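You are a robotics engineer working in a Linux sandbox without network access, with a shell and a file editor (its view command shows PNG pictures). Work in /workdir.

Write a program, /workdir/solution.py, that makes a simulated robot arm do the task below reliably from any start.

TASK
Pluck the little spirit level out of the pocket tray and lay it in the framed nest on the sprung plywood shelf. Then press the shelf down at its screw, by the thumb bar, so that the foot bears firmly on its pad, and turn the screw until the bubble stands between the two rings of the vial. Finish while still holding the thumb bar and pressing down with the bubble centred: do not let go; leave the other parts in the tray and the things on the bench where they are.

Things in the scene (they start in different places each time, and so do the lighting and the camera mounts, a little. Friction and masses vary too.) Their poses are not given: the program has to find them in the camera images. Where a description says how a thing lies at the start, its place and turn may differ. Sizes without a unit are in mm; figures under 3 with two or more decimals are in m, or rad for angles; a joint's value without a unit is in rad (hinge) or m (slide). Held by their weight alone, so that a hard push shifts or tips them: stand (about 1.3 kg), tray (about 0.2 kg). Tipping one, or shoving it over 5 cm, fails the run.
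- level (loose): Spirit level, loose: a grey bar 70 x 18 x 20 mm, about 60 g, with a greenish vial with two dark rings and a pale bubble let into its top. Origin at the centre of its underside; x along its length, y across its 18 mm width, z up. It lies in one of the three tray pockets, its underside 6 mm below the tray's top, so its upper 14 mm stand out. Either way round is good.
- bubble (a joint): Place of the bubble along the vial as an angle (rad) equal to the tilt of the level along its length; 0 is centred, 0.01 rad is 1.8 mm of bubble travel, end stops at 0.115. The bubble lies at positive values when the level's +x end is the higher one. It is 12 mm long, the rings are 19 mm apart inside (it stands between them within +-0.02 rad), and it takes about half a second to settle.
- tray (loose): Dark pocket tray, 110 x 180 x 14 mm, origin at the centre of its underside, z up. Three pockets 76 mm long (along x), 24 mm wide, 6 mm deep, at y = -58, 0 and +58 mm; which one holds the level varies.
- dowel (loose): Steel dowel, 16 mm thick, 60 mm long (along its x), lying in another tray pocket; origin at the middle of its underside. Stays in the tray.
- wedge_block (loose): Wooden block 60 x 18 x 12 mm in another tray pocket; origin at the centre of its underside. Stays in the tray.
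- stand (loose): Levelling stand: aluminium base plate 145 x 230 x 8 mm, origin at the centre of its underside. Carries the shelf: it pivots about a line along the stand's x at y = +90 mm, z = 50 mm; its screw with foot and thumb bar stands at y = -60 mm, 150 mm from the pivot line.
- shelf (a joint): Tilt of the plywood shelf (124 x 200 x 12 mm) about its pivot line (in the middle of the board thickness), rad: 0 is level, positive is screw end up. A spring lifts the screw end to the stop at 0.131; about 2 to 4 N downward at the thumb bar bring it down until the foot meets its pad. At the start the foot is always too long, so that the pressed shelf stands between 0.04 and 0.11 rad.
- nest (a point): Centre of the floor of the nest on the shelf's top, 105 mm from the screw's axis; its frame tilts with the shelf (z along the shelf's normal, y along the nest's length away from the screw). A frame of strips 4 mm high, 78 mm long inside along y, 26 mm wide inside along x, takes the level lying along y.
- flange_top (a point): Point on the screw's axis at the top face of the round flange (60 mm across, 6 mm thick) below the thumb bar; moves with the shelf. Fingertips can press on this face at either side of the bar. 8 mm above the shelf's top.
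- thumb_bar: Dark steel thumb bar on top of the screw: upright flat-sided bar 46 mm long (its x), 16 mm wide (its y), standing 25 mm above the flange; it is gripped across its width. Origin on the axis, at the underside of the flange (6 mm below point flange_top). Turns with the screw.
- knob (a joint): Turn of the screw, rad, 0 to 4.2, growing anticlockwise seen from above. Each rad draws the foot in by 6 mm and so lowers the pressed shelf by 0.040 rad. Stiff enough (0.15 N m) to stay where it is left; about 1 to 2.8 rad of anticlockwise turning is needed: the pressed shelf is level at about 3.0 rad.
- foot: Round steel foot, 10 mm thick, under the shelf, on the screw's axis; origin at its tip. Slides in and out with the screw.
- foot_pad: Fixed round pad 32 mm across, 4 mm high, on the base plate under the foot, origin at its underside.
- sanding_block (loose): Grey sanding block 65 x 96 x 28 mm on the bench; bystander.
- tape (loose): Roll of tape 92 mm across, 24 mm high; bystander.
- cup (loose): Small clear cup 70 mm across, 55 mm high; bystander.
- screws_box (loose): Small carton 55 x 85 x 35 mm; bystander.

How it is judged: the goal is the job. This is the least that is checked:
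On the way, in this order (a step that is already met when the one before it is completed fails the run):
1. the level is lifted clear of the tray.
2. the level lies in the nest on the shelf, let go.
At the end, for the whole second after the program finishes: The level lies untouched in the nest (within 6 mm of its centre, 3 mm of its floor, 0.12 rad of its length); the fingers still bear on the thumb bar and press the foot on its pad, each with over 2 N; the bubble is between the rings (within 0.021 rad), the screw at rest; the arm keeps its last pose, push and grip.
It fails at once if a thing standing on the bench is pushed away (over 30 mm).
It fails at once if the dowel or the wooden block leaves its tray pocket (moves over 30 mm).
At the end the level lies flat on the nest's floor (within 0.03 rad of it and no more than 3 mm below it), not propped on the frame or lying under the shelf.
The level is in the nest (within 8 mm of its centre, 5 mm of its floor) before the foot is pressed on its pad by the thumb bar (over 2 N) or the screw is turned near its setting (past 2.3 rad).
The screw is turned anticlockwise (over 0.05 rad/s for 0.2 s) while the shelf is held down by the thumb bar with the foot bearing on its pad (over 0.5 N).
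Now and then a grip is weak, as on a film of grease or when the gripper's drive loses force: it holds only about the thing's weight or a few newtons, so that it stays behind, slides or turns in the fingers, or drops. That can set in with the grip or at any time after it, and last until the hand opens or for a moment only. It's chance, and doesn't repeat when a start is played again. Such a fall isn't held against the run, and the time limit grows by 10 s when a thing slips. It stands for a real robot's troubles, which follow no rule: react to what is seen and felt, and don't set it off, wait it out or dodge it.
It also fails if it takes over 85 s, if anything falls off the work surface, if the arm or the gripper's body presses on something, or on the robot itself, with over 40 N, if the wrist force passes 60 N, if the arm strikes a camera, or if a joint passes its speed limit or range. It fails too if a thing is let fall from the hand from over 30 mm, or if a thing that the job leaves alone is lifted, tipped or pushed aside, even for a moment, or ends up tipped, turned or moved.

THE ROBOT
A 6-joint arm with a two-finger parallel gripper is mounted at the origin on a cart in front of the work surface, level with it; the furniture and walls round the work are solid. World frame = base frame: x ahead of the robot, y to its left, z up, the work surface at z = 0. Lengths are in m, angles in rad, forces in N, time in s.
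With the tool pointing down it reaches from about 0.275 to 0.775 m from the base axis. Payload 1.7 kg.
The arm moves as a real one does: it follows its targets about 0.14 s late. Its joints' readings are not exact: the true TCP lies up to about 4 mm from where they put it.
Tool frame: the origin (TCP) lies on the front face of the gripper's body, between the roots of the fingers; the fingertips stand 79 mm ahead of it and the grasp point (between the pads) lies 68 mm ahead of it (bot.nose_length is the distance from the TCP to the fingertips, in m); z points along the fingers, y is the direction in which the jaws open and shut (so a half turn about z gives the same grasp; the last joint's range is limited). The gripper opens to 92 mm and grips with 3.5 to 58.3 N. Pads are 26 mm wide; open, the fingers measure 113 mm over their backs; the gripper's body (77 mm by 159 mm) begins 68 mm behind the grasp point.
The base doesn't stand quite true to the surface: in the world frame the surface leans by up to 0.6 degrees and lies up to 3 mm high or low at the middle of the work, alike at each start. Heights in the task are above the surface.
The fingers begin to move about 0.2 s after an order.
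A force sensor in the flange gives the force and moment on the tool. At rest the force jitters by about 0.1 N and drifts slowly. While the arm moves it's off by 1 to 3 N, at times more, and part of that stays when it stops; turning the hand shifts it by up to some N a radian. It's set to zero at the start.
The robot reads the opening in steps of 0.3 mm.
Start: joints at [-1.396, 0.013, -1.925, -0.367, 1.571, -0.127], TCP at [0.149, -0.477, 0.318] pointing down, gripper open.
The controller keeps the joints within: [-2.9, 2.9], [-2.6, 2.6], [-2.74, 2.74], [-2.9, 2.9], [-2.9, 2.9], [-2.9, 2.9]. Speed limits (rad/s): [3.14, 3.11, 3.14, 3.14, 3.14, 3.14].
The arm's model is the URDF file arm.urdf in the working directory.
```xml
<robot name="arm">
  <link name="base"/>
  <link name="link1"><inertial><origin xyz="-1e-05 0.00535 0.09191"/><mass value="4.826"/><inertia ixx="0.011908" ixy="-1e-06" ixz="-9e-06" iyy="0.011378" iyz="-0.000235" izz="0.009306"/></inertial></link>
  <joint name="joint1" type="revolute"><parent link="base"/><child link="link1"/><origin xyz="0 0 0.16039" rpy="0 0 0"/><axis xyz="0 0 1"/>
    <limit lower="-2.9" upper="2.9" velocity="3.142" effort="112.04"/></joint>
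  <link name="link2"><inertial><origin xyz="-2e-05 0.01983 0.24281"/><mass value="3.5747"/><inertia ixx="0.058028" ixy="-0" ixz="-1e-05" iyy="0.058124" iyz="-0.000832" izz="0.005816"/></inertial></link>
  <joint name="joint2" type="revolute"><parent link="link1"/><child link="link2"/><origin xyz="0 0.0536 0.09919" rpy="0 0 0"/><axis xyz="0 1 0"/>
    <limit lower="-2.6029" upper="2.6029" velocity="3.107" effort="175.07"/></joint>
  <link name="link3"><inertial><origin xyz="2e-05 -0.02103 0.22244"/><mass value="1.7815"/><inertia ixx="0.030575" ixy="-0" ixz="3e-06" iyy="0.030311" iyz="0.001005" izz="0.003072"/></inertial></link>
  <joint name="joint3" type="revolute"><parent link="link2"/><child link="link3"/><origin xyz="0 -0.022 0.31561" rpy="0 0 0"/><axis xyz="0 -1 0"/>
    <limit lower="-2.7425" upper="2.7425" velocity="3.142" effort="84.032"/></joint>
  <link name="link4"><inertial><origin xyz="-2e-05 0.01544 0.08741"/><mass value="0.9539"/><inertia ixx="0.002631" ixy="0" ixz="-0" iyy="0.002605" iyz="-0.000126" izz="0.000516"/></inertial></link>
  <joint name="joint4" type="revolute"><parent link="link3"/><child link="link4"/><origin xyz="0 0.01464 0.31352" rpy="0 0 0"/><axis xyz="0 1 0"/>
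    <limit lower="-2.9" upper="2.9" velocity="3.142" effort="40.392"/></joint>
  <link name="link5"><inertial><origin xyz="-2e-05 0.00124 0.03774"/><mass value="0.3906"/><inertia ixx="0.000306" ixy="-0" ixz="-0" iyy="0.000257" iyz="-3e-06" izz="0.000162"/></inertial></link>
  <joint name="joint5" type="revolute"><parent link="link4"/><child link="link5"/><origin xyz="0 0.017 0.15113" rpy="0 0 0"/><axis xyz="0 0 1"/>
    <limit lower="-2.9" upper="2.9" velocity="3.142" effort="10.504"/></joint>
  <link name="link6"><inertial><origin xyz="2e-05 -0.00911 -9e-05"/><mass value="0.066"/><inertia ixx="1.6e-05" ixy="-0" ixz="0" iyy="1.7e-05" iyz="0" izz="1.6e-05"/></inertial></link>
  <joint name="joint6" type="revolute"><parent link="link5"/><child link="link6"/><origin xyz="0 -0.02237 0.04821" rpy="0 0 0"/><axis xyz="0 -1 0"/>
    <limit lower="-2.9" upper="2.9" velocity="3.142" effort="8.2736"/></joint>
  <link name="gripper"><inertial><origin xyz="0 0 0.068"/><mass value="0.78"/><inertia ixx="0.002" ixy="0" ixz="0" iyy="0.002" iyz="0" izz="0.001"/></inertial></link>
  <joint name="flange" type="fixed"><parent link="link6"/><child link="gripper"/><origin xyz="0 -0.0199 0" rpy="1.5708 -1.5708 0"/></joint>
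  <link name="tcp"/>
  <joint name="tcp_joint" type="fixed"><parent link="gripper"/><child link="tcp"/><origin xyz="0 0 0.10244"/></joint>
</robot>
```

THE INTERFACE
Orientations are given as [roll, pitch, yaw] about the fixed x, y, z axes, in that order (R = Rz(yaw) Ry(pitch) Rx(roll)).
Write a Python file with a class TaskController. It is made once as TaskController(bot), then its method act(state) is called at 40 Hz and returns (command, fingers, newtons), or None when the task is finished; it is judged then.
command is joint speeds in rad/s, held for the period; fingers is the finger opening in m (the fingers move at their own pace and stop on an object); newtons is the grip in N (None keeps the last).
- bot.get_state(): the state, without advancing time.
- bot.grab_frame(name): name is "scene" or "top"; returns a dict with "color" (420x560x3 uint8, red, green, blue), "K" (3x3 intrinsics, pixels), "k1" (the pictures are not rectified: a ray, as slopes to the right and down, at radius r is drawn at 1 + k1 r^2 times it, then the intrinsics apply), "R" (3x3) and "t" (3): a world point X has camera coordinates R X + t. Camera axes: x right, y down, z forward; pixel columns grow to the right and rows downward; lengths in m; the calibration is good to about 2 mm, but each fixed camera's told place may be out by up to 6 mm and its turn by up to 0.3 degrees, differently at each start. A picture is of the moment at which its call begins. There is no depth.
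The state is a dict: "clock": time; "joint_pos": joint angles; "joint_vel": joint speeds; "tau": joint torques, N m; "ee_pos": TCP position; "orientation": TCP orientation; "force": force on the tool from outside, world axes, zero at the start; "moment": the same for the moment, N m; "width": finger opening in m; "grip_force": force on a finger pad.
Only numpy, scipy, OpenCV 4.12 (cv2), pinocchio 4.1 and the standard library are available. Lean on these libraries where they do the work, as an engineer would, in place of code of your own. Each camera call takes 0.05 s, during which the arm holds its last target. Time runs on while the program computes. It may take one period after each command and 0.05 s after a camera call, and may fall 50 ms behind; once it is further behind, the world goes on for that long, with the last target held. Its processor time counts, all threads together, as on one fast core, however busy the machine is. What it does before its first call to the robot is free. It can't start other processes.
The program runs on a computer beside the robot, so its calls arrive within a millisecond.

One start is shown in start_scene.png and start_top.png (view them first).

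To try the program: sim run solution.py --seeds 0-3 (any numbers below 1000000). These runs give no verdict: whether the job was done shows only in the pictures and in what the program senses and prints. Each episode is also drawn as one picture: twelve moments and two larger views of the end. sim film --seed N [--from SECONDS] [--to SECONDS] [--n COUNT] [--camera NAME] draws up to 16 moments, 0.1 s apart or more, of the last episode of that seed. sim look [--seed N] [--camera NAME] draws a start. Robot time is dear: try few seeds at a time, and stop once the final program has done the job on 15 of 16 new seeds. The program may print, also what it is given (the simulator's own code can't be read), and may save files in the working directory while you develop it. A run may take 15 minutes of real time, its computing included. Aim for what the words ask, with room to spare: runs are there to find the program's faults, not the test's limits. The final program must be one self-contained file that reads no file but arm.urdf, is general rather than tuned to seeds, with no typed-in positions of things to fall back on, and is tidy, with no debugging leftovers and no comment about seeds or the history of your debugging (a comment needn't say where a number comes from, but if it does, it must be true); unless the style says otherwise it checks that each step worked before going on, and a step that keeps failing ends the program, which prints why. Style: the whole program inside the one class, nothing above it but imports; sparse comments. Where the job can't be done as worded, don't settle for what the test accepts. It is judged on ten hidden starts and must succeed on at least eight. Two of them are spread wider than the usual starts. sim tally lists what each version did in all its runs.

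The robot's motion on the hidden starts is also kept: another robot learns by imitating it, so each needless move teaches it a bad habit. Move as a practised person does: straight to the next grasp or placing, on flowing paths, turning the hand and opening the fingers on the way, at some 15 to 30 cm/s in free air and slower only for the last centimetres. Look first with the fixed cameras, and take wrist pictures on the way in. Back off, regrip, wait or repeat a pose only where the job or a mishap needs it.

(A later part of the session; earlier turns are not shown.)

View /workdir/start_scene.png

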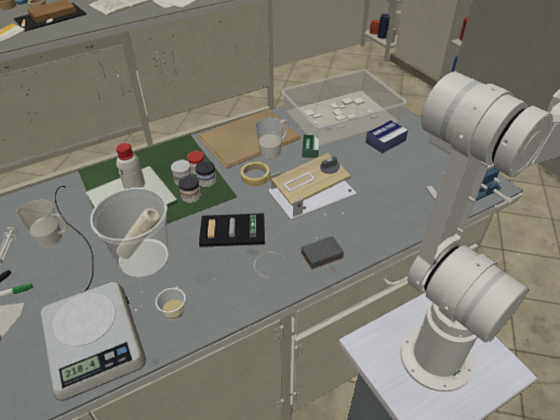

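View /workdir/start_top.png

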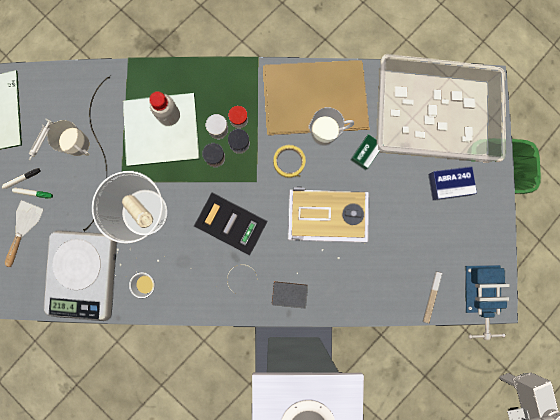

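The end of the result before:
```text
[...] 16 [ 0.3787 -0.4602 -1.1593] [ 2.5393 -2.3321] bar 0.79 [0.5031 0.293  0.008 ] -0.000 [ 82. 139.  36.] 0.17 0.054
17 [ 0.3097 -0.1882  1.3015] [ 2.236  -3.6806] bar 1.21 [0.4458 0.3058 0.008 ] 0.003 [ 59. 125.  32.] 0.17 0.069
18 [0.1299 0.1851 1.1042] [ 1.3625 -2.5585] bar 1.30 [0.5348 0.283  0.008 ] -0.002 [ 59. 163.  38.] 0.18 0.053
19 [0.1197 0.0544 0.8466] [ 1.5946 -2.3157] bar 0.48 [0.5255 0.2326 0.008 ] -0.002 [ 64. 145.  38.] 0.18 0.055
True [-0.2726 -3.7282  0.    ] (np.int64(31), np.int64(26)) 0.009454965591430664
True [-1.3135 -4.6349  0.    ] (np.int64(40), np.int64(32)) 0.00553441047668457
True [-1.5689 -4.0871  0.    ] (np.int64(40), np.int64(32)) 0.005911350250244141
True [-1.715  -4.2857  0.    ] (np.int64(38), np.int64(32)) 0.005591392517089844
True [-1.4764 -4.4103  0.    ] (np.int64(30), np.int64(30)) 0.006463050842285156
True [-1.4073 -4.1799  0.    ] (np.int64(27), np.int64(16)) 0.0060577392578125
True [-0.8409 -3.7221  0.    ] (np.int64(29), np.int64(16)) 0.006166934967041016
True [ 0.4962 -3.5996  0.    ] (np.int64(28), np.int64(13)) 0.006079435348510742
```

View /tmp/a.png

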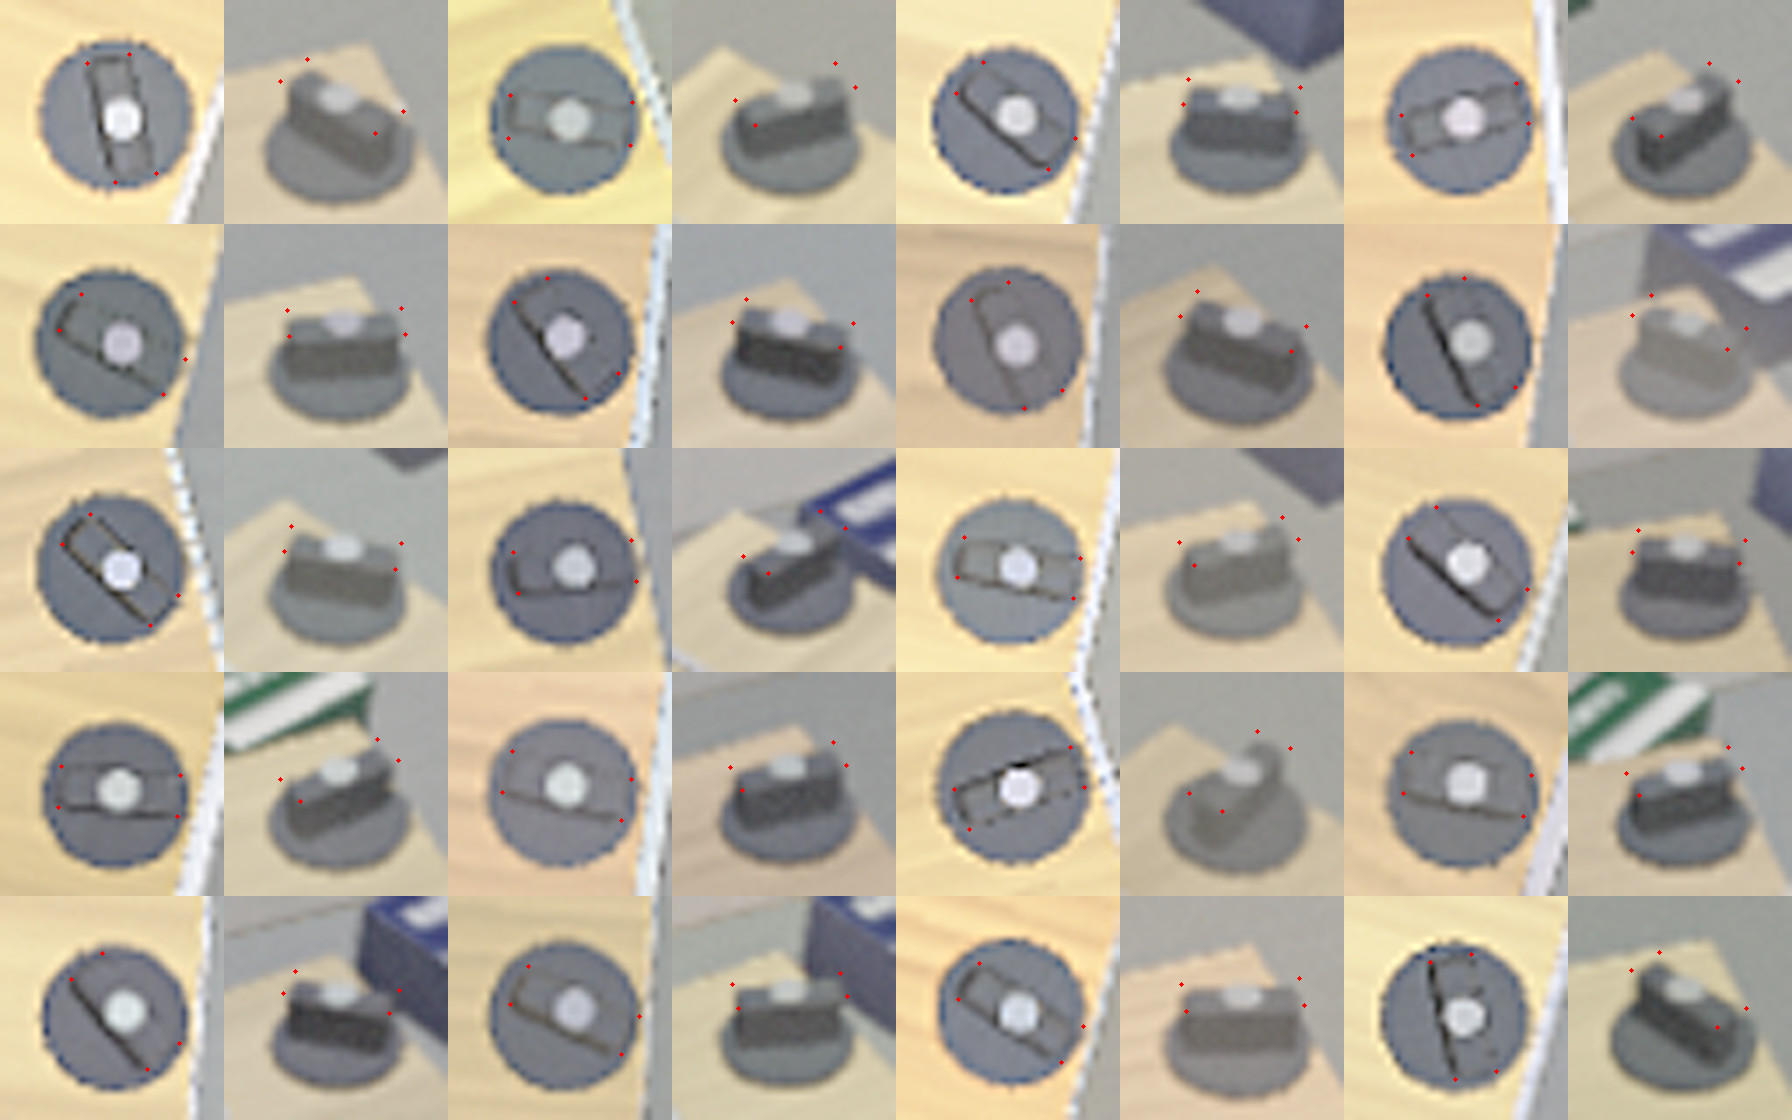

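```bash
cd /workdir; cat > dev/wrap.txt <<'E'

import pickle, hashlib, time
Base = TaskController
class Spy:
    def __init__(s, bot, c): s.b=bot; s.c=c; s.nose_length=bot.nose_length; s.shots=[]
    def get_state(s): return s.b.get_state()
    def grab_frame(s, n):
        st=s.b.get_state(); f=s.b.grab_frame(n); s.shots.append((n,st,f)); return f
class TaskController(Base):
    def __init__(s, bot):
        Base.__init__(s, Spy(bot, s)); s.log=[]
    def say(s,*a): print('%.2f'%s.bot.get_state()['clock'],*a)
    def sight_hand(s):
        r=Base.sight_hand(s); s.say('sight',r,(s.offset_seen*1e3).round(1)); return r
    def level_in_nest(s,f,tilt):
        r=Base.level_in_nest(s,f,tilt)
        if r:
            R,p=s.shelf(tilt); s.say('nest',((R.T@(r[1]-p)-s.NEST)*1e3).round(1)[:2],'yaw %.3f bubble %.4f tilt %.3f'%((R.T@r[0])[0,0],r[2],tilt))
        else: s.say('nest none')
        return r
    def act(s, st):
        try: r=Base.act(s,st)
        except Exception:
            import traceback; print(traceback.format_exc()); r=None
        g=s.steps; names=[]
        while g is not None and getattr(g,'gi_frame',None): names.append(g.gi_code.co_name); g=g.gi_yieldfrom
        s.log.append(dict(st=st,cmd=r,pose=s.pose.copy(),tip=s.tip(),ph='/'.join(names[1:]),q=s.q.copy()))
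        if r is None:
            h=hashlib.md5(s.bot.shots[0][2]['R'].tobytes()).hexdigest()[:6]
            s.say('end maxF %.1f'%max(np.linalg.norm(l['st']['force']) for l in s.log),'F',st['force'].round(1),'w %.4f'%st['width'],'g %.1f'%st['grip_force'],'H',h)
            pickle.dump(dict(log=s.log,shots=s.bot.shots,stand=getattr(s,'stand',None),bar=getattr(s,'bar',None)),open('data/r_%s.pkl'%h,'wb'))
        return r
E
cat > dev/go.sh <<'E'
cd /workdir; cat solution.py dev/wrap.txt $2 > dev/t.py; sim run dev/t.py --seeds $1 | tee /tmp/o.txt
python3 - <<'P'
import re,os
for s,h in re.findall(r'seed (\d+): (?:(?!\nseed ).)*? H (\w+)',open('/tmp/o.txt').read(),re.S): os.rename(f'/workdir/data/r_{h}.pkl',f'/workdir/data/r{s}.pkl')
P
E
cat > dev/lg.py <<'E'
import pickle,sys,numpy as np
np.set_printoptions(precision=1,suppress=True,linewidth=200,floatmode='fixed')
d=pickle.load(open(f'/workdir/data/r{sys.argv[1]}.pkl','rb')); a,b,k=float(sys.argv[2]),float(sys.argv[3]),int(sys.argv[4])
for l in [l for l in d['log'] if a<=l['st']['clock']<=b][::k]:
    s=l['st']; print('%.3f'%s['clock'],l['ph'][-22:],l['tip']*1e3,(l['pose'][:3]-l['tip'])*1e3,'F',s['force'],'Mz %.2f yaw %.2f w %.1f g %.1f'%(s['moment'][2],s['orientation'][2],s['width']*1e3,s['grip_force']))
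E
bash dev/go.sh 3; python3 dev/lg.py 3 3 30 3
```

```text
seed 3: ran (15.47 s, 0.07 s of it while the program computed)
  peaks (forces smoothed over 0.04 s; joint_speed as a share of its limit): {'wrist_N': 15.03, 'joint_speed': 0.27}
  printed:
    3.72 sight True [-1.2 -4.2  0. ]
    7.19 sight True [ 0.2 -3.6 -4.4]
    9.94 sight True [ 0.6 -4.2 -4.4]
    10.24 nest [-1.1 -2.1] yaw 0.007 bubble 0.1118 tilt 0.131
    14.12 nest [-2.8 -3.1] yaw 0.003 bubble 0.0330 tilt 0.070
    14.17 end maxF 15.0 F [-0.3 -1.6 11.1] w 0.0161 g 27.3 H 995f04
seed 3 drawn, picture: /workdir/pics/film_24_3.png
1 run
3.017 approach [456.8 143.9 146.4] [ 19.0  37.1 -15.1] F [-1.2 -0.5 -0.6] Mz -0.01 yaw -0.46 w 46.0 g 0.0
3.092 approach [465.6 161.6 140.4] [ 18.7  36.8 -16.5] F [-2.6 -0.4 -0.5] Mz 0.00 yaw -0.44 w 46.0 g 0.0
3.167 approach [474.4 179.1 133.8] [ 18.4  36.3 -18.1] F [-1.2  0.2 -0.4] Mz 0.00 yaw -0.42 w 46.0 g 0.0
3.242 approach [483.2 196.4 126.6] [ 18.0  35.6 -20.1] F [-1.0 -0.8 -0.4] Mz 0.01 yaw -0.39 w 46.0 g 0.0
3.317 approach [491.8 213.5 118.6] [ 17.3  34.6 -22.6] F [-0.6 -0.7  0.1] Mz -0.01 yaw -0.37 w 46.0 g 0.0
3.392 approach [500.2 230.1 109.7] [ 16.3  32.9 -25.6] F [-1.7 -0.8 -0.1] Mz -0.01 yaw -0.35 w 46.0 g 0.0
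3.467 approach [508.3 246.2  99.5] [ 14.1  28.7 -27.9] F [-1.4  0.3 -0.2] Mz 0.00 yaw -0.33 w 46.0 g 0.0
3.542 approach [515.8 260.9  88.0] [ 10.9  22.5 -28.5] F [-1.7  1.3  0.0] Mz -0.01 yaw -0.31 w 46.0 g 0.0
3.617 approach [521.7 273.0  75.4] [  7.6  15.8 -27.2] F [-1.0  0.3 -0.6] Mz -0.01 yaw -0.30 w 46.0 g 0.0
3.742 approach [527.1 283.8  55.0] [  3.6   7.6 -16.2] F [-0.4  1.0  0.1] Mz 0.00 yaw -0.28 w 46.0 g 0.0
3.817 approach [527.5 285.6  46.3] [  3.7   6.9 -14.5] F [-0.7  0.1 -0.2] Mz -0.02 yaw -0.28 w 46.0 g 0.0
3.892 approach [529.0 288.2  40.6] [  2.3   4.5 -13.2] F [-1.2  0.4  0.1] Mz -0.00 yaw -0.27 w 46.0 g 0.0
3.967 touch_down [530.5 290.6  34.9] [ 0.8  2.1 -9.3] F [-1.1  0.7  0.0] Mz -0.00 yaw -0.27 w 46.0 g 0.0
4.042 touch_down [530.8 291.7  29.6] [ 0.5  1.0 -5.1] F [-1.0 -0.4 -0.3] Mz -0.01 yaw -0.27 w 46.0 g 0.0
4.117 touch_down [530.8 292.0  26.5] [ 0.5  0.7 -3.1] F [-1.3 -0.1 -0.2] Mz -0.00 yaw -0.27 w 46.0 g 0.0
4.192 touch_down [531.2 292.3  25.4] [ 0.2  0.4 -3.1] F [-1.2  0.3 -0.3] Mz 0.01 yaw -0.27 w 46.0 g 0.0
4.267 touch_down [531.7 292.6  24.8] [-0.4  0.1 -3.7] F [-0.8  0.4 -0.1] Mz 0.01 yaw -0.27 w 46.0 g 0.0
4.342 touch_down [531.9 292.8  23.8] [-0.6 -0.1 -3.8] F [-1.6 -0.1 -0.0] Mz -0.02 yaw -0.27 w 46.0 g 0.0
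4.417 touch_down [531.8 292.8  22.4] [-0.5 -0.1 -3.5] F [-1.5  0.0  0.0] Mz -0.01 yaw -0.27 w 46.0 g 0.0
4.492 touch_down [531.7 292.8  20.9] [-0.4 -0.1 -3.2] F [-1.4  0.1  0.4] Mz -0.00 yaw -0.27 w 46.0 g 0.0
4.567 touch_down [531.7 292.8  19.6] [-0.4 -0.1 -3.0] F [-1.4  0.3  0.2] Mz -0.02 yaw -0.27 w 46.0 g 0.0
4.642  [531.7 292.9  14.0] [-0.4 -0.1  1.0] F [-3.0 -0.6  4.0] Mz 0.02 yaw -0.27 w 46.0 g 2.8
4.717 hold [532.4 293.2  14.0] [-1.1 -0.4  1.0] F [-4.0 -0.9  4.8] Mz 0.04 yaw -0.27 w 46.0 g 2.6
4.792 hold [532.4 293.2  14.0] [-1.1 -0.4  1.0] F [-2.0  0.0  4.2] Mz 0.01 yaw -0.27 w 46.0 g 2.2
4.867 hold [532.2 293.2  14.0] [-0.9 -0.4  1.0] F [-0.8  2.9  2.8] Mz -0.03 yaw -0.27 w 44.1 g 1.4
4.942 hold [531.7 293.2  14.0] [-0.4 -0.4  1.0] F [-1.1  1.1  0.5] Mz -0.00 yaw -0.27 w 29.6 g 0.5
5.017 hold [531.5 293.0  14.1] [-0.2 -0.2  0.9] F [-1.5  0.2 -1.3] Mz 0.00 yaw -0.27 w 18.0 g 19.8
5.092 hold [531.6 293.0  14.4] [-0.3 -0.3  0.6] F [-1.2  0.2 -1.0] Mz -0.00 yaw -0.27 w 18.0 g 19.8
5.167 hold [531.8 293.1  14.9] [-0.5 -0.3  0.1] F [-1.1  0.2 -1.6] Mz -0.00 yaw -0.27 w 18.0 g 19.8
5.242 hold [531.9 293.1  15.3] [-0.6 -0.4 -0.3] F [-1.0  0.3 -1.3] Mz 0.01 yaw -0.27 w 18.0 g 19.8
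5.317 hold [532.0 293.2  15.6] [-0.7 -0.4 -0.6] F [-1.3  0.1 -1.0] Mz -0.00 yaw -0.27 w 18.0 g 19.8
5.392 approach [532.1 293.2  15.8] [-0.8 -0.5  0.7] F [-1.3  0.2 -1.3] Mz 0.00 yaw -0.27 w 18.0 g 19.8
5.467 approach [531.9 293.1  15.8] [-0.5 -0.5  5.5] F [-1.2  0.4 -1.4] Mz 0.00 yaw -0.27 w 18.0 g 19.8
5.542 approach [531.3 292.9  16.7] [ 0.1 -1.1 14.2] F [-0.7  0.1 -2.2] Mz -0.02 yaw -0.27 w 18.0 g 19.8
5.617 approach [530.6 292.6  20.9] [ 1.0 -3.3 24.0] F [-0.9  0.1 -2.5] Mz 0.00 yaw -0.27 w 18.0 g 19.8
5.692 approach [530.0 292.3  30.0] [ 2.0 -9.4 32.2] F [-1.3  0.4 -1.9] Mz -0.01 yaw -0.27 w 18.0 g 19.8
5.767 approach [529.8 291.0  43.8] [  3.1 -18.8  35.4] F [-1.5  0.9 -1.5] Mz 0.01 yaw -0.28 w 18.0 g 19.8
5.842 approach [530.4 285.5  61.0] [  3.5 -27.4  32.2] F [-2.1  0.4 -1.6] Mz 0.01 yaw -0.31 w 18.0 g 19.8
5.917 approach [532.0 275.6  78.8] [  3.2 -33.6  25.0] F [-2.3  1.4 -1.1] Mz 0.00 yaw -0.35 w 18.0 g 19.8
5.992 approach [533.8 262.2  94.1] [  2.8 -37.6  17.6] F [-1.8  1.2 -0.8] Mz 0.01 yaw -0.40 w 18.0 g 19.8
6.067 approach [535.3 246.4 105.5] [  2.7 -39.8  11.9] F [-1.0 -0.1 -0.6] Mz -0.00 yaw -0.46 w 18.0 g 19.8
6.142 approach [536.6 229.1 113.6] [  2.8 -40.9   7.9] F [-0.9 -0.4 -0.8] Mz 0.00 yaw -0.52 w 18.0 g 19.8
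6.217 approach [537.9 211.1 119.4] [  2.9 -41.5   4.8] F [-2.0  0.5 -0.8] Mz -0.00 yaw -0.59 w 18.0 g 19.8
6.292 approach [539.4 192.7 123.4] [  2.9 -41.8   2.4] F [-1.0  1.0 -1.0] Mz -0.00 yaw -0.66 w 18.0 g 19.8
6.367 approach [540.8 174.1 126.2] [  2.9 -41.9   0.4] F [-0.9  1.2 -1.2] Mz 0.00 yaw -0.73 w 18.0 g 19.8
6.442 approach [542.2 155.3 127.7] [  3.0 -41.9  -1.0] F [-0.4  0.6 -1.4] Mz -0.01 yaw -0.80 w 18.0 g 19.8
6.517 approach [543.0 136.4 127.8] [  3.7 -41.8  -1.4] F [-1.4  0.1 -1.7] Mz 0.01 yaw -0.87 w 18.0 g 19.8
6.592 approach [544.3 117.7 127.7] [  3.8 -41.8  -2.0] F [ 0.0  0.5 -0.2] Mz -0.01 yaw -0.94 w 18.0 g 19.8
6.667 approach [545.9  98.9 127.5] [  3.7 -41.8  -3.0] F [ 0.1  1.0 -1.1] Mz 0.00 yaw -1.01 w 18.0 g 19.8
6.742 approach [547.5  80.2 126.8] [  3.5 -41.8  -4.3] F [ 0.2  0.5 -1.1] Mz -0.02 yaw -1.08 w 18.0 g 19.8
6.817 approach [549.1  61.5 125.9] [  3.3 -41.8  -6.3] F [-0.1 -0.2 -1.1] Mz -0.01 yaw -1.15 w 18.0 g 19.8
6.892 approach [551.1  42.8 125.7] [  2.7 -40.9 -10.2] F [ 0.0 -0.1 -2.0] Mz -0.00 yaw -1.22 w 18.0 g 19.8
6.967 approach [553.3  24.2 124.6] [  1.7 -37.4 -14.2] F [ 0.3  0.8 -0.8] Mz 0.01 yaw -1.29 w 18.0 g 19.8
7.042 approach [554.9   6.7 121.1] [  1.0 -32.0 -16.8] F [ 0.3 -1.3 -1.2] Mz -0.01 yaw -1.35 w 18.0 g 19.8
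7.117 approach [556.1  -8.5 115.9] [  0.5 -25.5 -18.5] F [ 0.9  0.0 -1.6] Mz -0.02 yaw -1.40 w 18.0 g 19.8
7.242 approach [558.0 -26.3 105.2] [ -1.1 -13.0 -14.9] F [ 0.8 -1.0 -1.6] Mz -0.01 yaw -1.47 w 18.0 g 19.8
7.317 approach [558.3 -31.8  99.4] [ -1.2  -9.8 -14.9] F [-0.3 -0.2 -1.1] Mz -0.01 yaw -1.48 w 18.0 g 19.8
7.392 approach [558.6 -36.6  93.6] [ -1.4  -5.8 -12.4] F [-0.1 -0.5 -1.0] Mz -0.02 yaw -1.50 w 18.0 g 19.8
7.467 touch_down [557.9 -39.6  86.9] [-0.7 -2.9 -7.0] F [ 0.4 -0.3 -1.2] Mz -0.00 yaw -1.51 w 18.0 g 19.8
7.542 touch_down [557.1 -41.1  82.0] [ 0.1 -1.7 -3.2] F [ 0.4 -0.4 -1.3] Mz -0.01 yaw -1.51 w 18.0 g 19.8
7.617 touch_down [557.1 -41.7  80.0] [ 0.1 -1.1 -2.3] F [ 0.1 -0.5 -1.1] Mz -0.00 yaw -1.51 w 18.0 g 19.8
7.692 touch_down [557.6 -42.1  79.6] [-0.4 -0.9 -3.0] F [ 0.0 -0.3 -1.0] Mz -0.01 yaw -1.51 w 18.0 g 19.8
7.767 touch_down [558.0 -42.5  79.0] [-0.7 -0.7 -3.6] F [ 0.2 -0.3 -0.9] Mz 0.01 yaw -1.51 w 18.0 g 19.8
7.842 touch_down [557.9 -42.8  77.9] [-0.7 -0.5 -3.5] F [ 0.0 -0.4 -1.0] Mz 0.00 yaw -1.51 w 18.0 g 19.8
7.917 touch_down [557.8 -43.0  76.5] [-0.5 -0.4 -3.2] F [-0.0 -0.5 -0.9] Mz -0.00 yaw -1.51 w 18.0 g 19.8
7.992 touch_down [557.7 -43.2  75.1] [-0.4 -0.4 -3.0] F [-0.0 -0.2 -1.0] Mz -0.01 yaw -1.51 w 18.0 g 19.8
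8.067 touch_down [557.6 -43.4  73.9] [-0.4 -0.3 -2.9] F [ 0.3 -0.4 -0.8] Mz -0.01 yaw -1.51 w 18.0 g 19.8
8.142 touch_down [557.7 -43.6  72.7] [-0.4 -0.3 -2.8] F [-0.1 -0.4 -0.8] Mz -0.02 yaw -1.51 w 18.0 g 19.8
8.217 touch_down [557.7 -43.8  71.6] [-0.4 -0.3 -2.8] F [-0.0 -0.5 -1.3] Mz -0.00 yaw -1.51 w 18.0 g 19.8
8.292 touch_down [557.7 -43.9  70.4] [-0.4 -0.3 -2.8] F [ 0.1 -0.3 -1.0] Mz 0.01 yaw -1.51 w 18.0 g 19.8
8.367 touch_down [557.7 -44.1  69.3] [-0.4 -0.3 -2.8] F [-0.0 -0.7 -0.8] Mz -0.01 yaw -1.51 w 18.0 g 19.8
8.442 touch_down [557.7 -44.2  68.2] [-0.4 -0.2 -2.8] F [ 0.2 -0.2 -0.9] Mz -0.01 yaw -1.51 w 18.0 g 19.8
8.517 hold [558.1 -44.4  67.6] [-0.8  0.2  0.1] F [-2.2  0.9  5.5] Mz -0.07 yaw -1.51 w 18.0 g 19.8
8.592 hold [558.4 -44.4  67.5] [-1.1  0.2  0.1] F [-2.7  1.2  7.2] Mz -0.08 yaw -1.51 w 18.0 g 19.8
8.667 hold [558.4 -44.4  67.5] [-1.1  0.3  0.1] F [-2.2  0.9  7.0] Mz -0.07 yaw -1.51 w 18.0 g 19.8
8.742 hold [558.1 -44.4  67.2] [-0.8  0.2  0.4] F [0.3 0.2 0.1] Mz 0.01 yaw -1.51 w 23.6 g 0.0
8.817 hold [557.6 -44.3  66.7] [-0.4  0.2  0.9] F [ 0.3 -0.2 -0.7] Mz 0.01 yaw -1.51 w 31.8 g 0.0
8.892 hold [557.4 -44.3  66.5] [-0.1  0.1  1.1] F [ 0.3 -0.1 -0.6] Mz -0.00 yaw -1.51 w 33.7 g 0.0
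8.967 hold [557.3 -44.3  66.4] [0.0 0.1 1.2] F [ 0.3 -0.4 -0.6] Mz 0.01 yaw -1.51 w 34.0 g 0.0
9.042 approach [557.2 -44.3  66.5] [0.0 0.4 3.4] F [ 0.1 -0.0 -0.4] Mz -0.01 yaw -1.51 w 34.0 g 0.0
9.117 approach [557.1 -44.3  67.2] [0.1 1.0 9.4] F [ 0.5 -0.4 -0.8] Mz 0.01 yaw -1.51 w 34.0 g 0.0
9.192 approach [556.4 -44.2  69.2] [ 0.8  1.4 18.6] F [ 0.2 -0.5 -0.9] Mz -0.02 yaw -1.51 w 34.0 g 0.0
9.267 approach [555.1 -44.0  74.4] [ 2.2 -0.1 28.9] F [-0.4 -0.4 -1.7] Mz -0.00 yaw -1.51 w 34.0 g 0.0
9.342 approach [554.5 -43.9  84.8] [ 3.1 -6.0 36.2] F [-0.6 -0.7 -1.4] Mz -0.01 yaw -1.51 w 34.0 g 0.0
9.417 approach [555.0 -44.8 100.1] [  3.3 -15.7  33.9] F [-0.9  0.7 -0.8] Mz 0.00 yaw -1.50 w 34.0 g 0.0
9.492 approach [556.5 -50.1 117.9] [  2.7 -26.1  24.5] F [0.1 0.3 0.2] Mz 0.00 yaw -1.48 w 34.0 g 0.0
9.567 approach [558.4 -60.5 133.4] [  2.0 -35.6  12.4] F [ 0.4 -0.1  1.0] Mz -0.00 yaw -1.46 w 34.0 g 0.0
9.642 approach [559.8 -75.9 143.3] [  1.6 -38.2   0.5] F [-0.4  1.2  0.3] Mz 0.01 yaw -1.43 w 34.0 g 0.0
9.717 approach [561.1 -94.3 148.0] [  1.2 -33.7 -11.8] F [ 0.2 -0.4  0.2] Mz -0.00 yaw -1.40 w 34.0 g 0.0
9.792 approach [ 561.8 -112.0  147.7] [  1.0 -25.2 -22.8] F [-0.5 -0.0  0.6] Mz -0.02 yaw -1.37 w 34.0 g 0.0
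9.867 approach [ 562.8 -126.3  141.4] [  0.3 -15.7 -27.2] F [ 0.0 -0.5  0.7] Mz 0.00 yaw -1.35 w 34.0 g 0.0
9.992 approach [ 563.8 -140.2  123.9] [ -0.6  -4.2 -18.4] F [ 0.1 -0.9 -1.7] Mz 0.00 yaw -1.33 w 34.0 g 0.0
10.067 approach [ 563.9 -142.9  116.1] [ -0.6  -2.8 -16.7] F [ 0.1  0.3 -0.8] Mz -0.00 yaw -1.32 w 34.0 g 0.0
10.142 approach [ 564.4 -144.5  109.4] [ -1.0  -1.7 -13.4] F [-0.5 -0.1  0.0] Mz -0.01 yaw -1.32 w 34.0 g 0.0
10.267 touch_down [ 563.5 -145.6   98.6] [-0.2 -0.8 -4.0] F [ 0.1 -0.8 -0.7] Mz -0.01 yaw -1.31 w 34.0 g 0.0
10.342 touch_down [ 563.3 -145.8   95.9] [ 0.1 -0.7 -2.4] F [-0.5 -0.3 -0.9] Mz 0.00 yaw -1.31 w 34.0 g 0.0
10.417 touch_down [ 563.8 -146.2   95.6] [-0.4 -0.5 -3.2] F [-0.6 -0.3 -0.4] Mz -0.01 yaw -1.31 w 34.0 g 0.0
10.492 touch_down [ 564.2 -146.5   95.3] [-0.8 -0.3 -4.0] F [-0.8 -0.3  0.3] Mz -0.00 yaw -1.31 w 34.0 g 0.0
10.567 touch_down [ 564.2 -146.7   94.1] [-0.8 -0.2 -3.9] F [-0.3  0.2 -0.3] Mz -0.01 yaw -1.31 w 34.0 g 0.0
10.642 touch_down [ 564.0 -146.9   92.5] [-0.6 -0.2 -3.5] F [-0.4 -0.3 -0.6] Mz -0.01 yaw -1.31 w 34.0 g 0.0
10.717 touch_down [ 563.8 -147.0   91.0] [-0.4 -0.2 -3.1] F [ 0.3 -0.6 -0.8] Mz 0.01 yaw -1.31 w 34.0 g 0.0
10.792 touch_down [ 563.8 -147.2   89.7] [-0.4 -0.2 -2.9] F [-0.3  0.1 -0.4] Mz 0.00 yaw -1.31 w 34.0 g 0.0
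10.867 touch_down [ 563.8 -147.3   88.6] [-0.4 -0.2 -2.9] F [ 0.0 -0.3 -0.5] Mz -0.03 yaw -1.31 w 34.0 g 0.0
10.942 touch_down [ 563.8 -147.5   87.4] [-0.4 -0.2 -2.8] F [ 0.1 -0.3 -0.0] Mz -0.01 yaw -1.31 w 34.0 g 0.0
11.017 touch_down [ 563.8 -147.6   86.3] [-0.3 -0.2 -2.8] F [ 0.1 -0.2 -0.2] Mz -0.01 yaw -1.31 w 34.0 g 0.0
11.092 touch_down [ 563.8 -147.8   85.2] [-0.3 -0.2 -2.8] F [-0.0 -0.2 -0.5] Mz 0.00 yaw -1.31 w 34.0 g 0.0
11.167 touch_down [ 563.8 -147.9   84.0] [-0.3 -0.2 -2.8] F [ 0.1 -0.1 -0.3] Mz -0.00 yaw -1.31 w 34.0 g 0.0
11.242 touch_down [ 563.8 -148.1   83.0] [-0.4 -0.2 -2.8] F [-2.0 -0.0  1.8] Mz -0.06 yaw -1.31 w 34.0 g 1.0
11.317 touch_down [ 563.9 -148.3   82.0] [-0.4 -0.1 -3.0] F [-2.6 -0.4  1.6] Mz -0.02 yaw -1.31 w 34.0 g 1.1
11.392 touch_down [ 563.9 -148.5   80.9] [-0.4 -0.0 -3.0] F [-2.3 -0.8  2.3] Mz -0.01 yaw -1.31 w 34.0 g 1.2
11.467 touch_down [ 564.0 -148.7   79.8] [-0.5  0.0 -3.1] F [-2.5 -0.6  2.0] Mz -0.04 yaw -1.31 w 34.0 g 1.2
11.542 touch_down [ 564.0 -148.9   78.7] [-0.5  0.1 -3.1] F [-2.4 -1.5  2.5] Mz -0.05 yaw -1.31 w 34.0 g 1.3
11.617 touch_down [ 564.0 -149.1   77.6] [-0.5  0.2 -3.1] F [-2.2 -1.9  2.8] Mz -0.07 yaw -1.31 w 34.0 g 1.4
11.692 touch_down [ 564.0 -149.3   76.5] [-0.5  0.2 -3.1] F [-2.1 -2.0  2.5] Mz -0.08 yaw -1.31 w 34.0 g 1.4
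11.767 touch_down [ 564.0 -149.5   75.4] [-0.5  0.2 -3.1] F [-2.0 -2.8  2.8] Mz -0.06 yaw -1.31 w 34.0 g 1.5
11.842 touch_down [ 564.0 -149.6   74.3] [-0.5  0.2 -3.1] F [-1.9 -2.6  2.5] Mz -0.07 yaw -1.31 w 34.0 g 1.5
11.917 touch_down [ 564.1 -149.8   73.2] [-0.5  0.2 -3.1] F [-1.2 -2.8  2.9] Mz -0.09 yaw -1.31 w 34.0 g 1.5
11.992 touch_down [ 564.1 -149.9   72.1] [-0.5  0.2 -3.1] F [-1.2 -3.2  3.0] Mz -0.07 yaw -1.31 w 34.0 g 1.7
12.067 hold [ 564.4 -150.1   71.4] [-0.9  0.6 -0.1] F [-5.7 -1.0 10.4] Mz -0.07 yaw -1.31 w 34.0 g 5.4
12.142 hold [ 564.8 -150.1   71.2] [-1.3  0.7  0.1] F [-6.3  1.1 13.2] Mz -0.03 yaw -1.31 w 34.0 g 6.9
12.217 hold [ 564.8 -150.1   71.2] [-1.3  0.7  0.1] F [-6.6  1.0 13.0] Mz -0.01 yaw -1.31 w 34.0 g 6.8
12.292 hold [ 565.1 -149.9   71.3] [-1.5  0.5 -0.0] F [9.0 0.7 9.8] Mz 0.09 yaw -1.31 w 32.1 g 4.7
12.367 hold [ 564.6 -150.4   71.1] [-1.1  0.9  0.2] F [-4.8 -5.3 12.8] Mz -0.03 yaw -1.31 w 17.6 g 10.7
12.442 hold [ 564.8 -150.3   71.2] [-1.2  0.9  0.1] F [ 1.4 -2.5 11.9] Mz 0.18 yaw -1.31 w 16.1 g 27.3
12.517 hold [ 564.8 -150.3   71.2] [-1.2  0.9  0.1] F [ 1.3 -2.5 11.6] Mz 0.18 yaw -1.31 w 16.1 g 27.3
12.592 hold [ 564.8 -150.3   71.2] [-1.2  0.9  0.1] F [ 1.0 -2.3 11.4] Mz 0.20 yaw -1.31 w 16.1 g 27.3
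12.667 hold [ 564.8 -150.3   71.2] [-1.2  0.9  0.1] F [ 1.0 -2.4 11.8] Mz 0.18 yaw -1.31 w 16.1 g 27.3
12.742 hold [ 564.8 -150.3   71.2] [-1.2  0.9  0.1] F [ 1.0 -2.4 11.8] Mz 0.18 yaw -1.31 w 16.1 g 27.3
12.817 hold [ 564.8 -150.3   71.2] [-1.2  0.9  0.1] F [ 1.4 -2.3 11.5] Mz 0.19 yaw -1.31 w 16.1 g 27.3
12.892 hold [ 564.8 -150.3   71.2] [-1.2  0.9  0.1] F [ 1.2 -2.7 11.6] Mz 0.17 yaw -1.31 w 16.1 g 27.3
12.967 hold [ 564.8 -150.3   71.2] [-1.2  0.9  0.1] F [ 0.9 -2.4 11.4] Mz 0.19 yaw -1.31 w 16.1 g 27.3
13.042 hold [ 564.8 -150.3   71.2] [-1.2  0.9  0.1] F [ 1.2 -2.3 11.8] Mz 0.18 yaw -1.31 w 16.1 g 27.3
13.117  [ 564.8 -150.3   71.2] [-1.2  0.9 -0.1] F [ 0.8 -2.2 11.6] Mz 0.17 yaw -1.31 w 16.1 g 27.3
13.192  [ 564.8 -150.3   71.2] [-1.2  0.8 -0.2] F [ 1.1 -2.6 11.7] Mz 0.19 yaw -1.31 w 16.1 g 27.3
13.267  [ 564.8 -150.3   71.2] [-1.2  0.8 -0.4] F [ 1.3 -2.3 11.5] Mz 0.19 yaw -1.31 w 16.1 g 27.3
13.342  [ 564.8 -150.3   71.2] [-1.2  0.8 -0.5] F [ 1.2 -2.4 11.8] Mz 0.18 yaw -1.31 w 16.1 g 27.3
13.417  [ 564.8 -150.3   71.2] [-1.2  0.8 -0.7] F [ 1.1 -2.4 11.6] Mz 0.17 yaw -1.31 w 16.1 g 27.3
13.492  [ 564.8 -150.3   71.2] [-1.2  0.8 -0.8] F [ 1.2 -2.3 11.8] Mz 0.20 yaw -1.31 w 16.1 g 27.3
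13.567 hold [ 564.8 -150.3   71.2] [-1.2  0.7 -0.9] F [ 0.2 -1.9 11.4] Mz 0.16 yaw -1.31 w 16.1 g 27.3
13.642 hold [ 564.8 -150.3   71.3] [-1.2  0.7 -0.9] F [ 0.3 -1.7 11.5] Mz 0.17 yaw -1.31 w 16.1 g 27.3
13.717 hold [ 564.8 -150.3   71.3] [-1.3  0.7 -0.9] F [-0.3 -1.9 11.0] Mz 0.15 yaw -1.31 w 16.1 g 27.3
13.792 hold [ 564.8 -150.3   71.3] [-1.3  0.7 -0.9] F [-0.3 -1.7 11.2] Mz 0.15 yaw -1.31 w 16.1 g 27.3
13.867 hold [ 564.8 -150.3   71.3] [-1.3  0.7 -0.9] F [-0.3 -1.7 11.0] Mz 0.15 yaw -1.31 w 16.1 g 27.3
13.942 hold [ 564.8 -150.3   71.3] [-1.3  0.7 -1.0] F [-0.4 -1.9 11.1] Mz 0.16 yaw -1.31 w 16.1 g 27.3
14.017 hold [ 564.8 -150.3   71.3] [-1.3  0.7 -0.9] F [-0.2 -1.8 11.1] Mz 0.14 yaw -1.31 w 16.1 g 27.3
```

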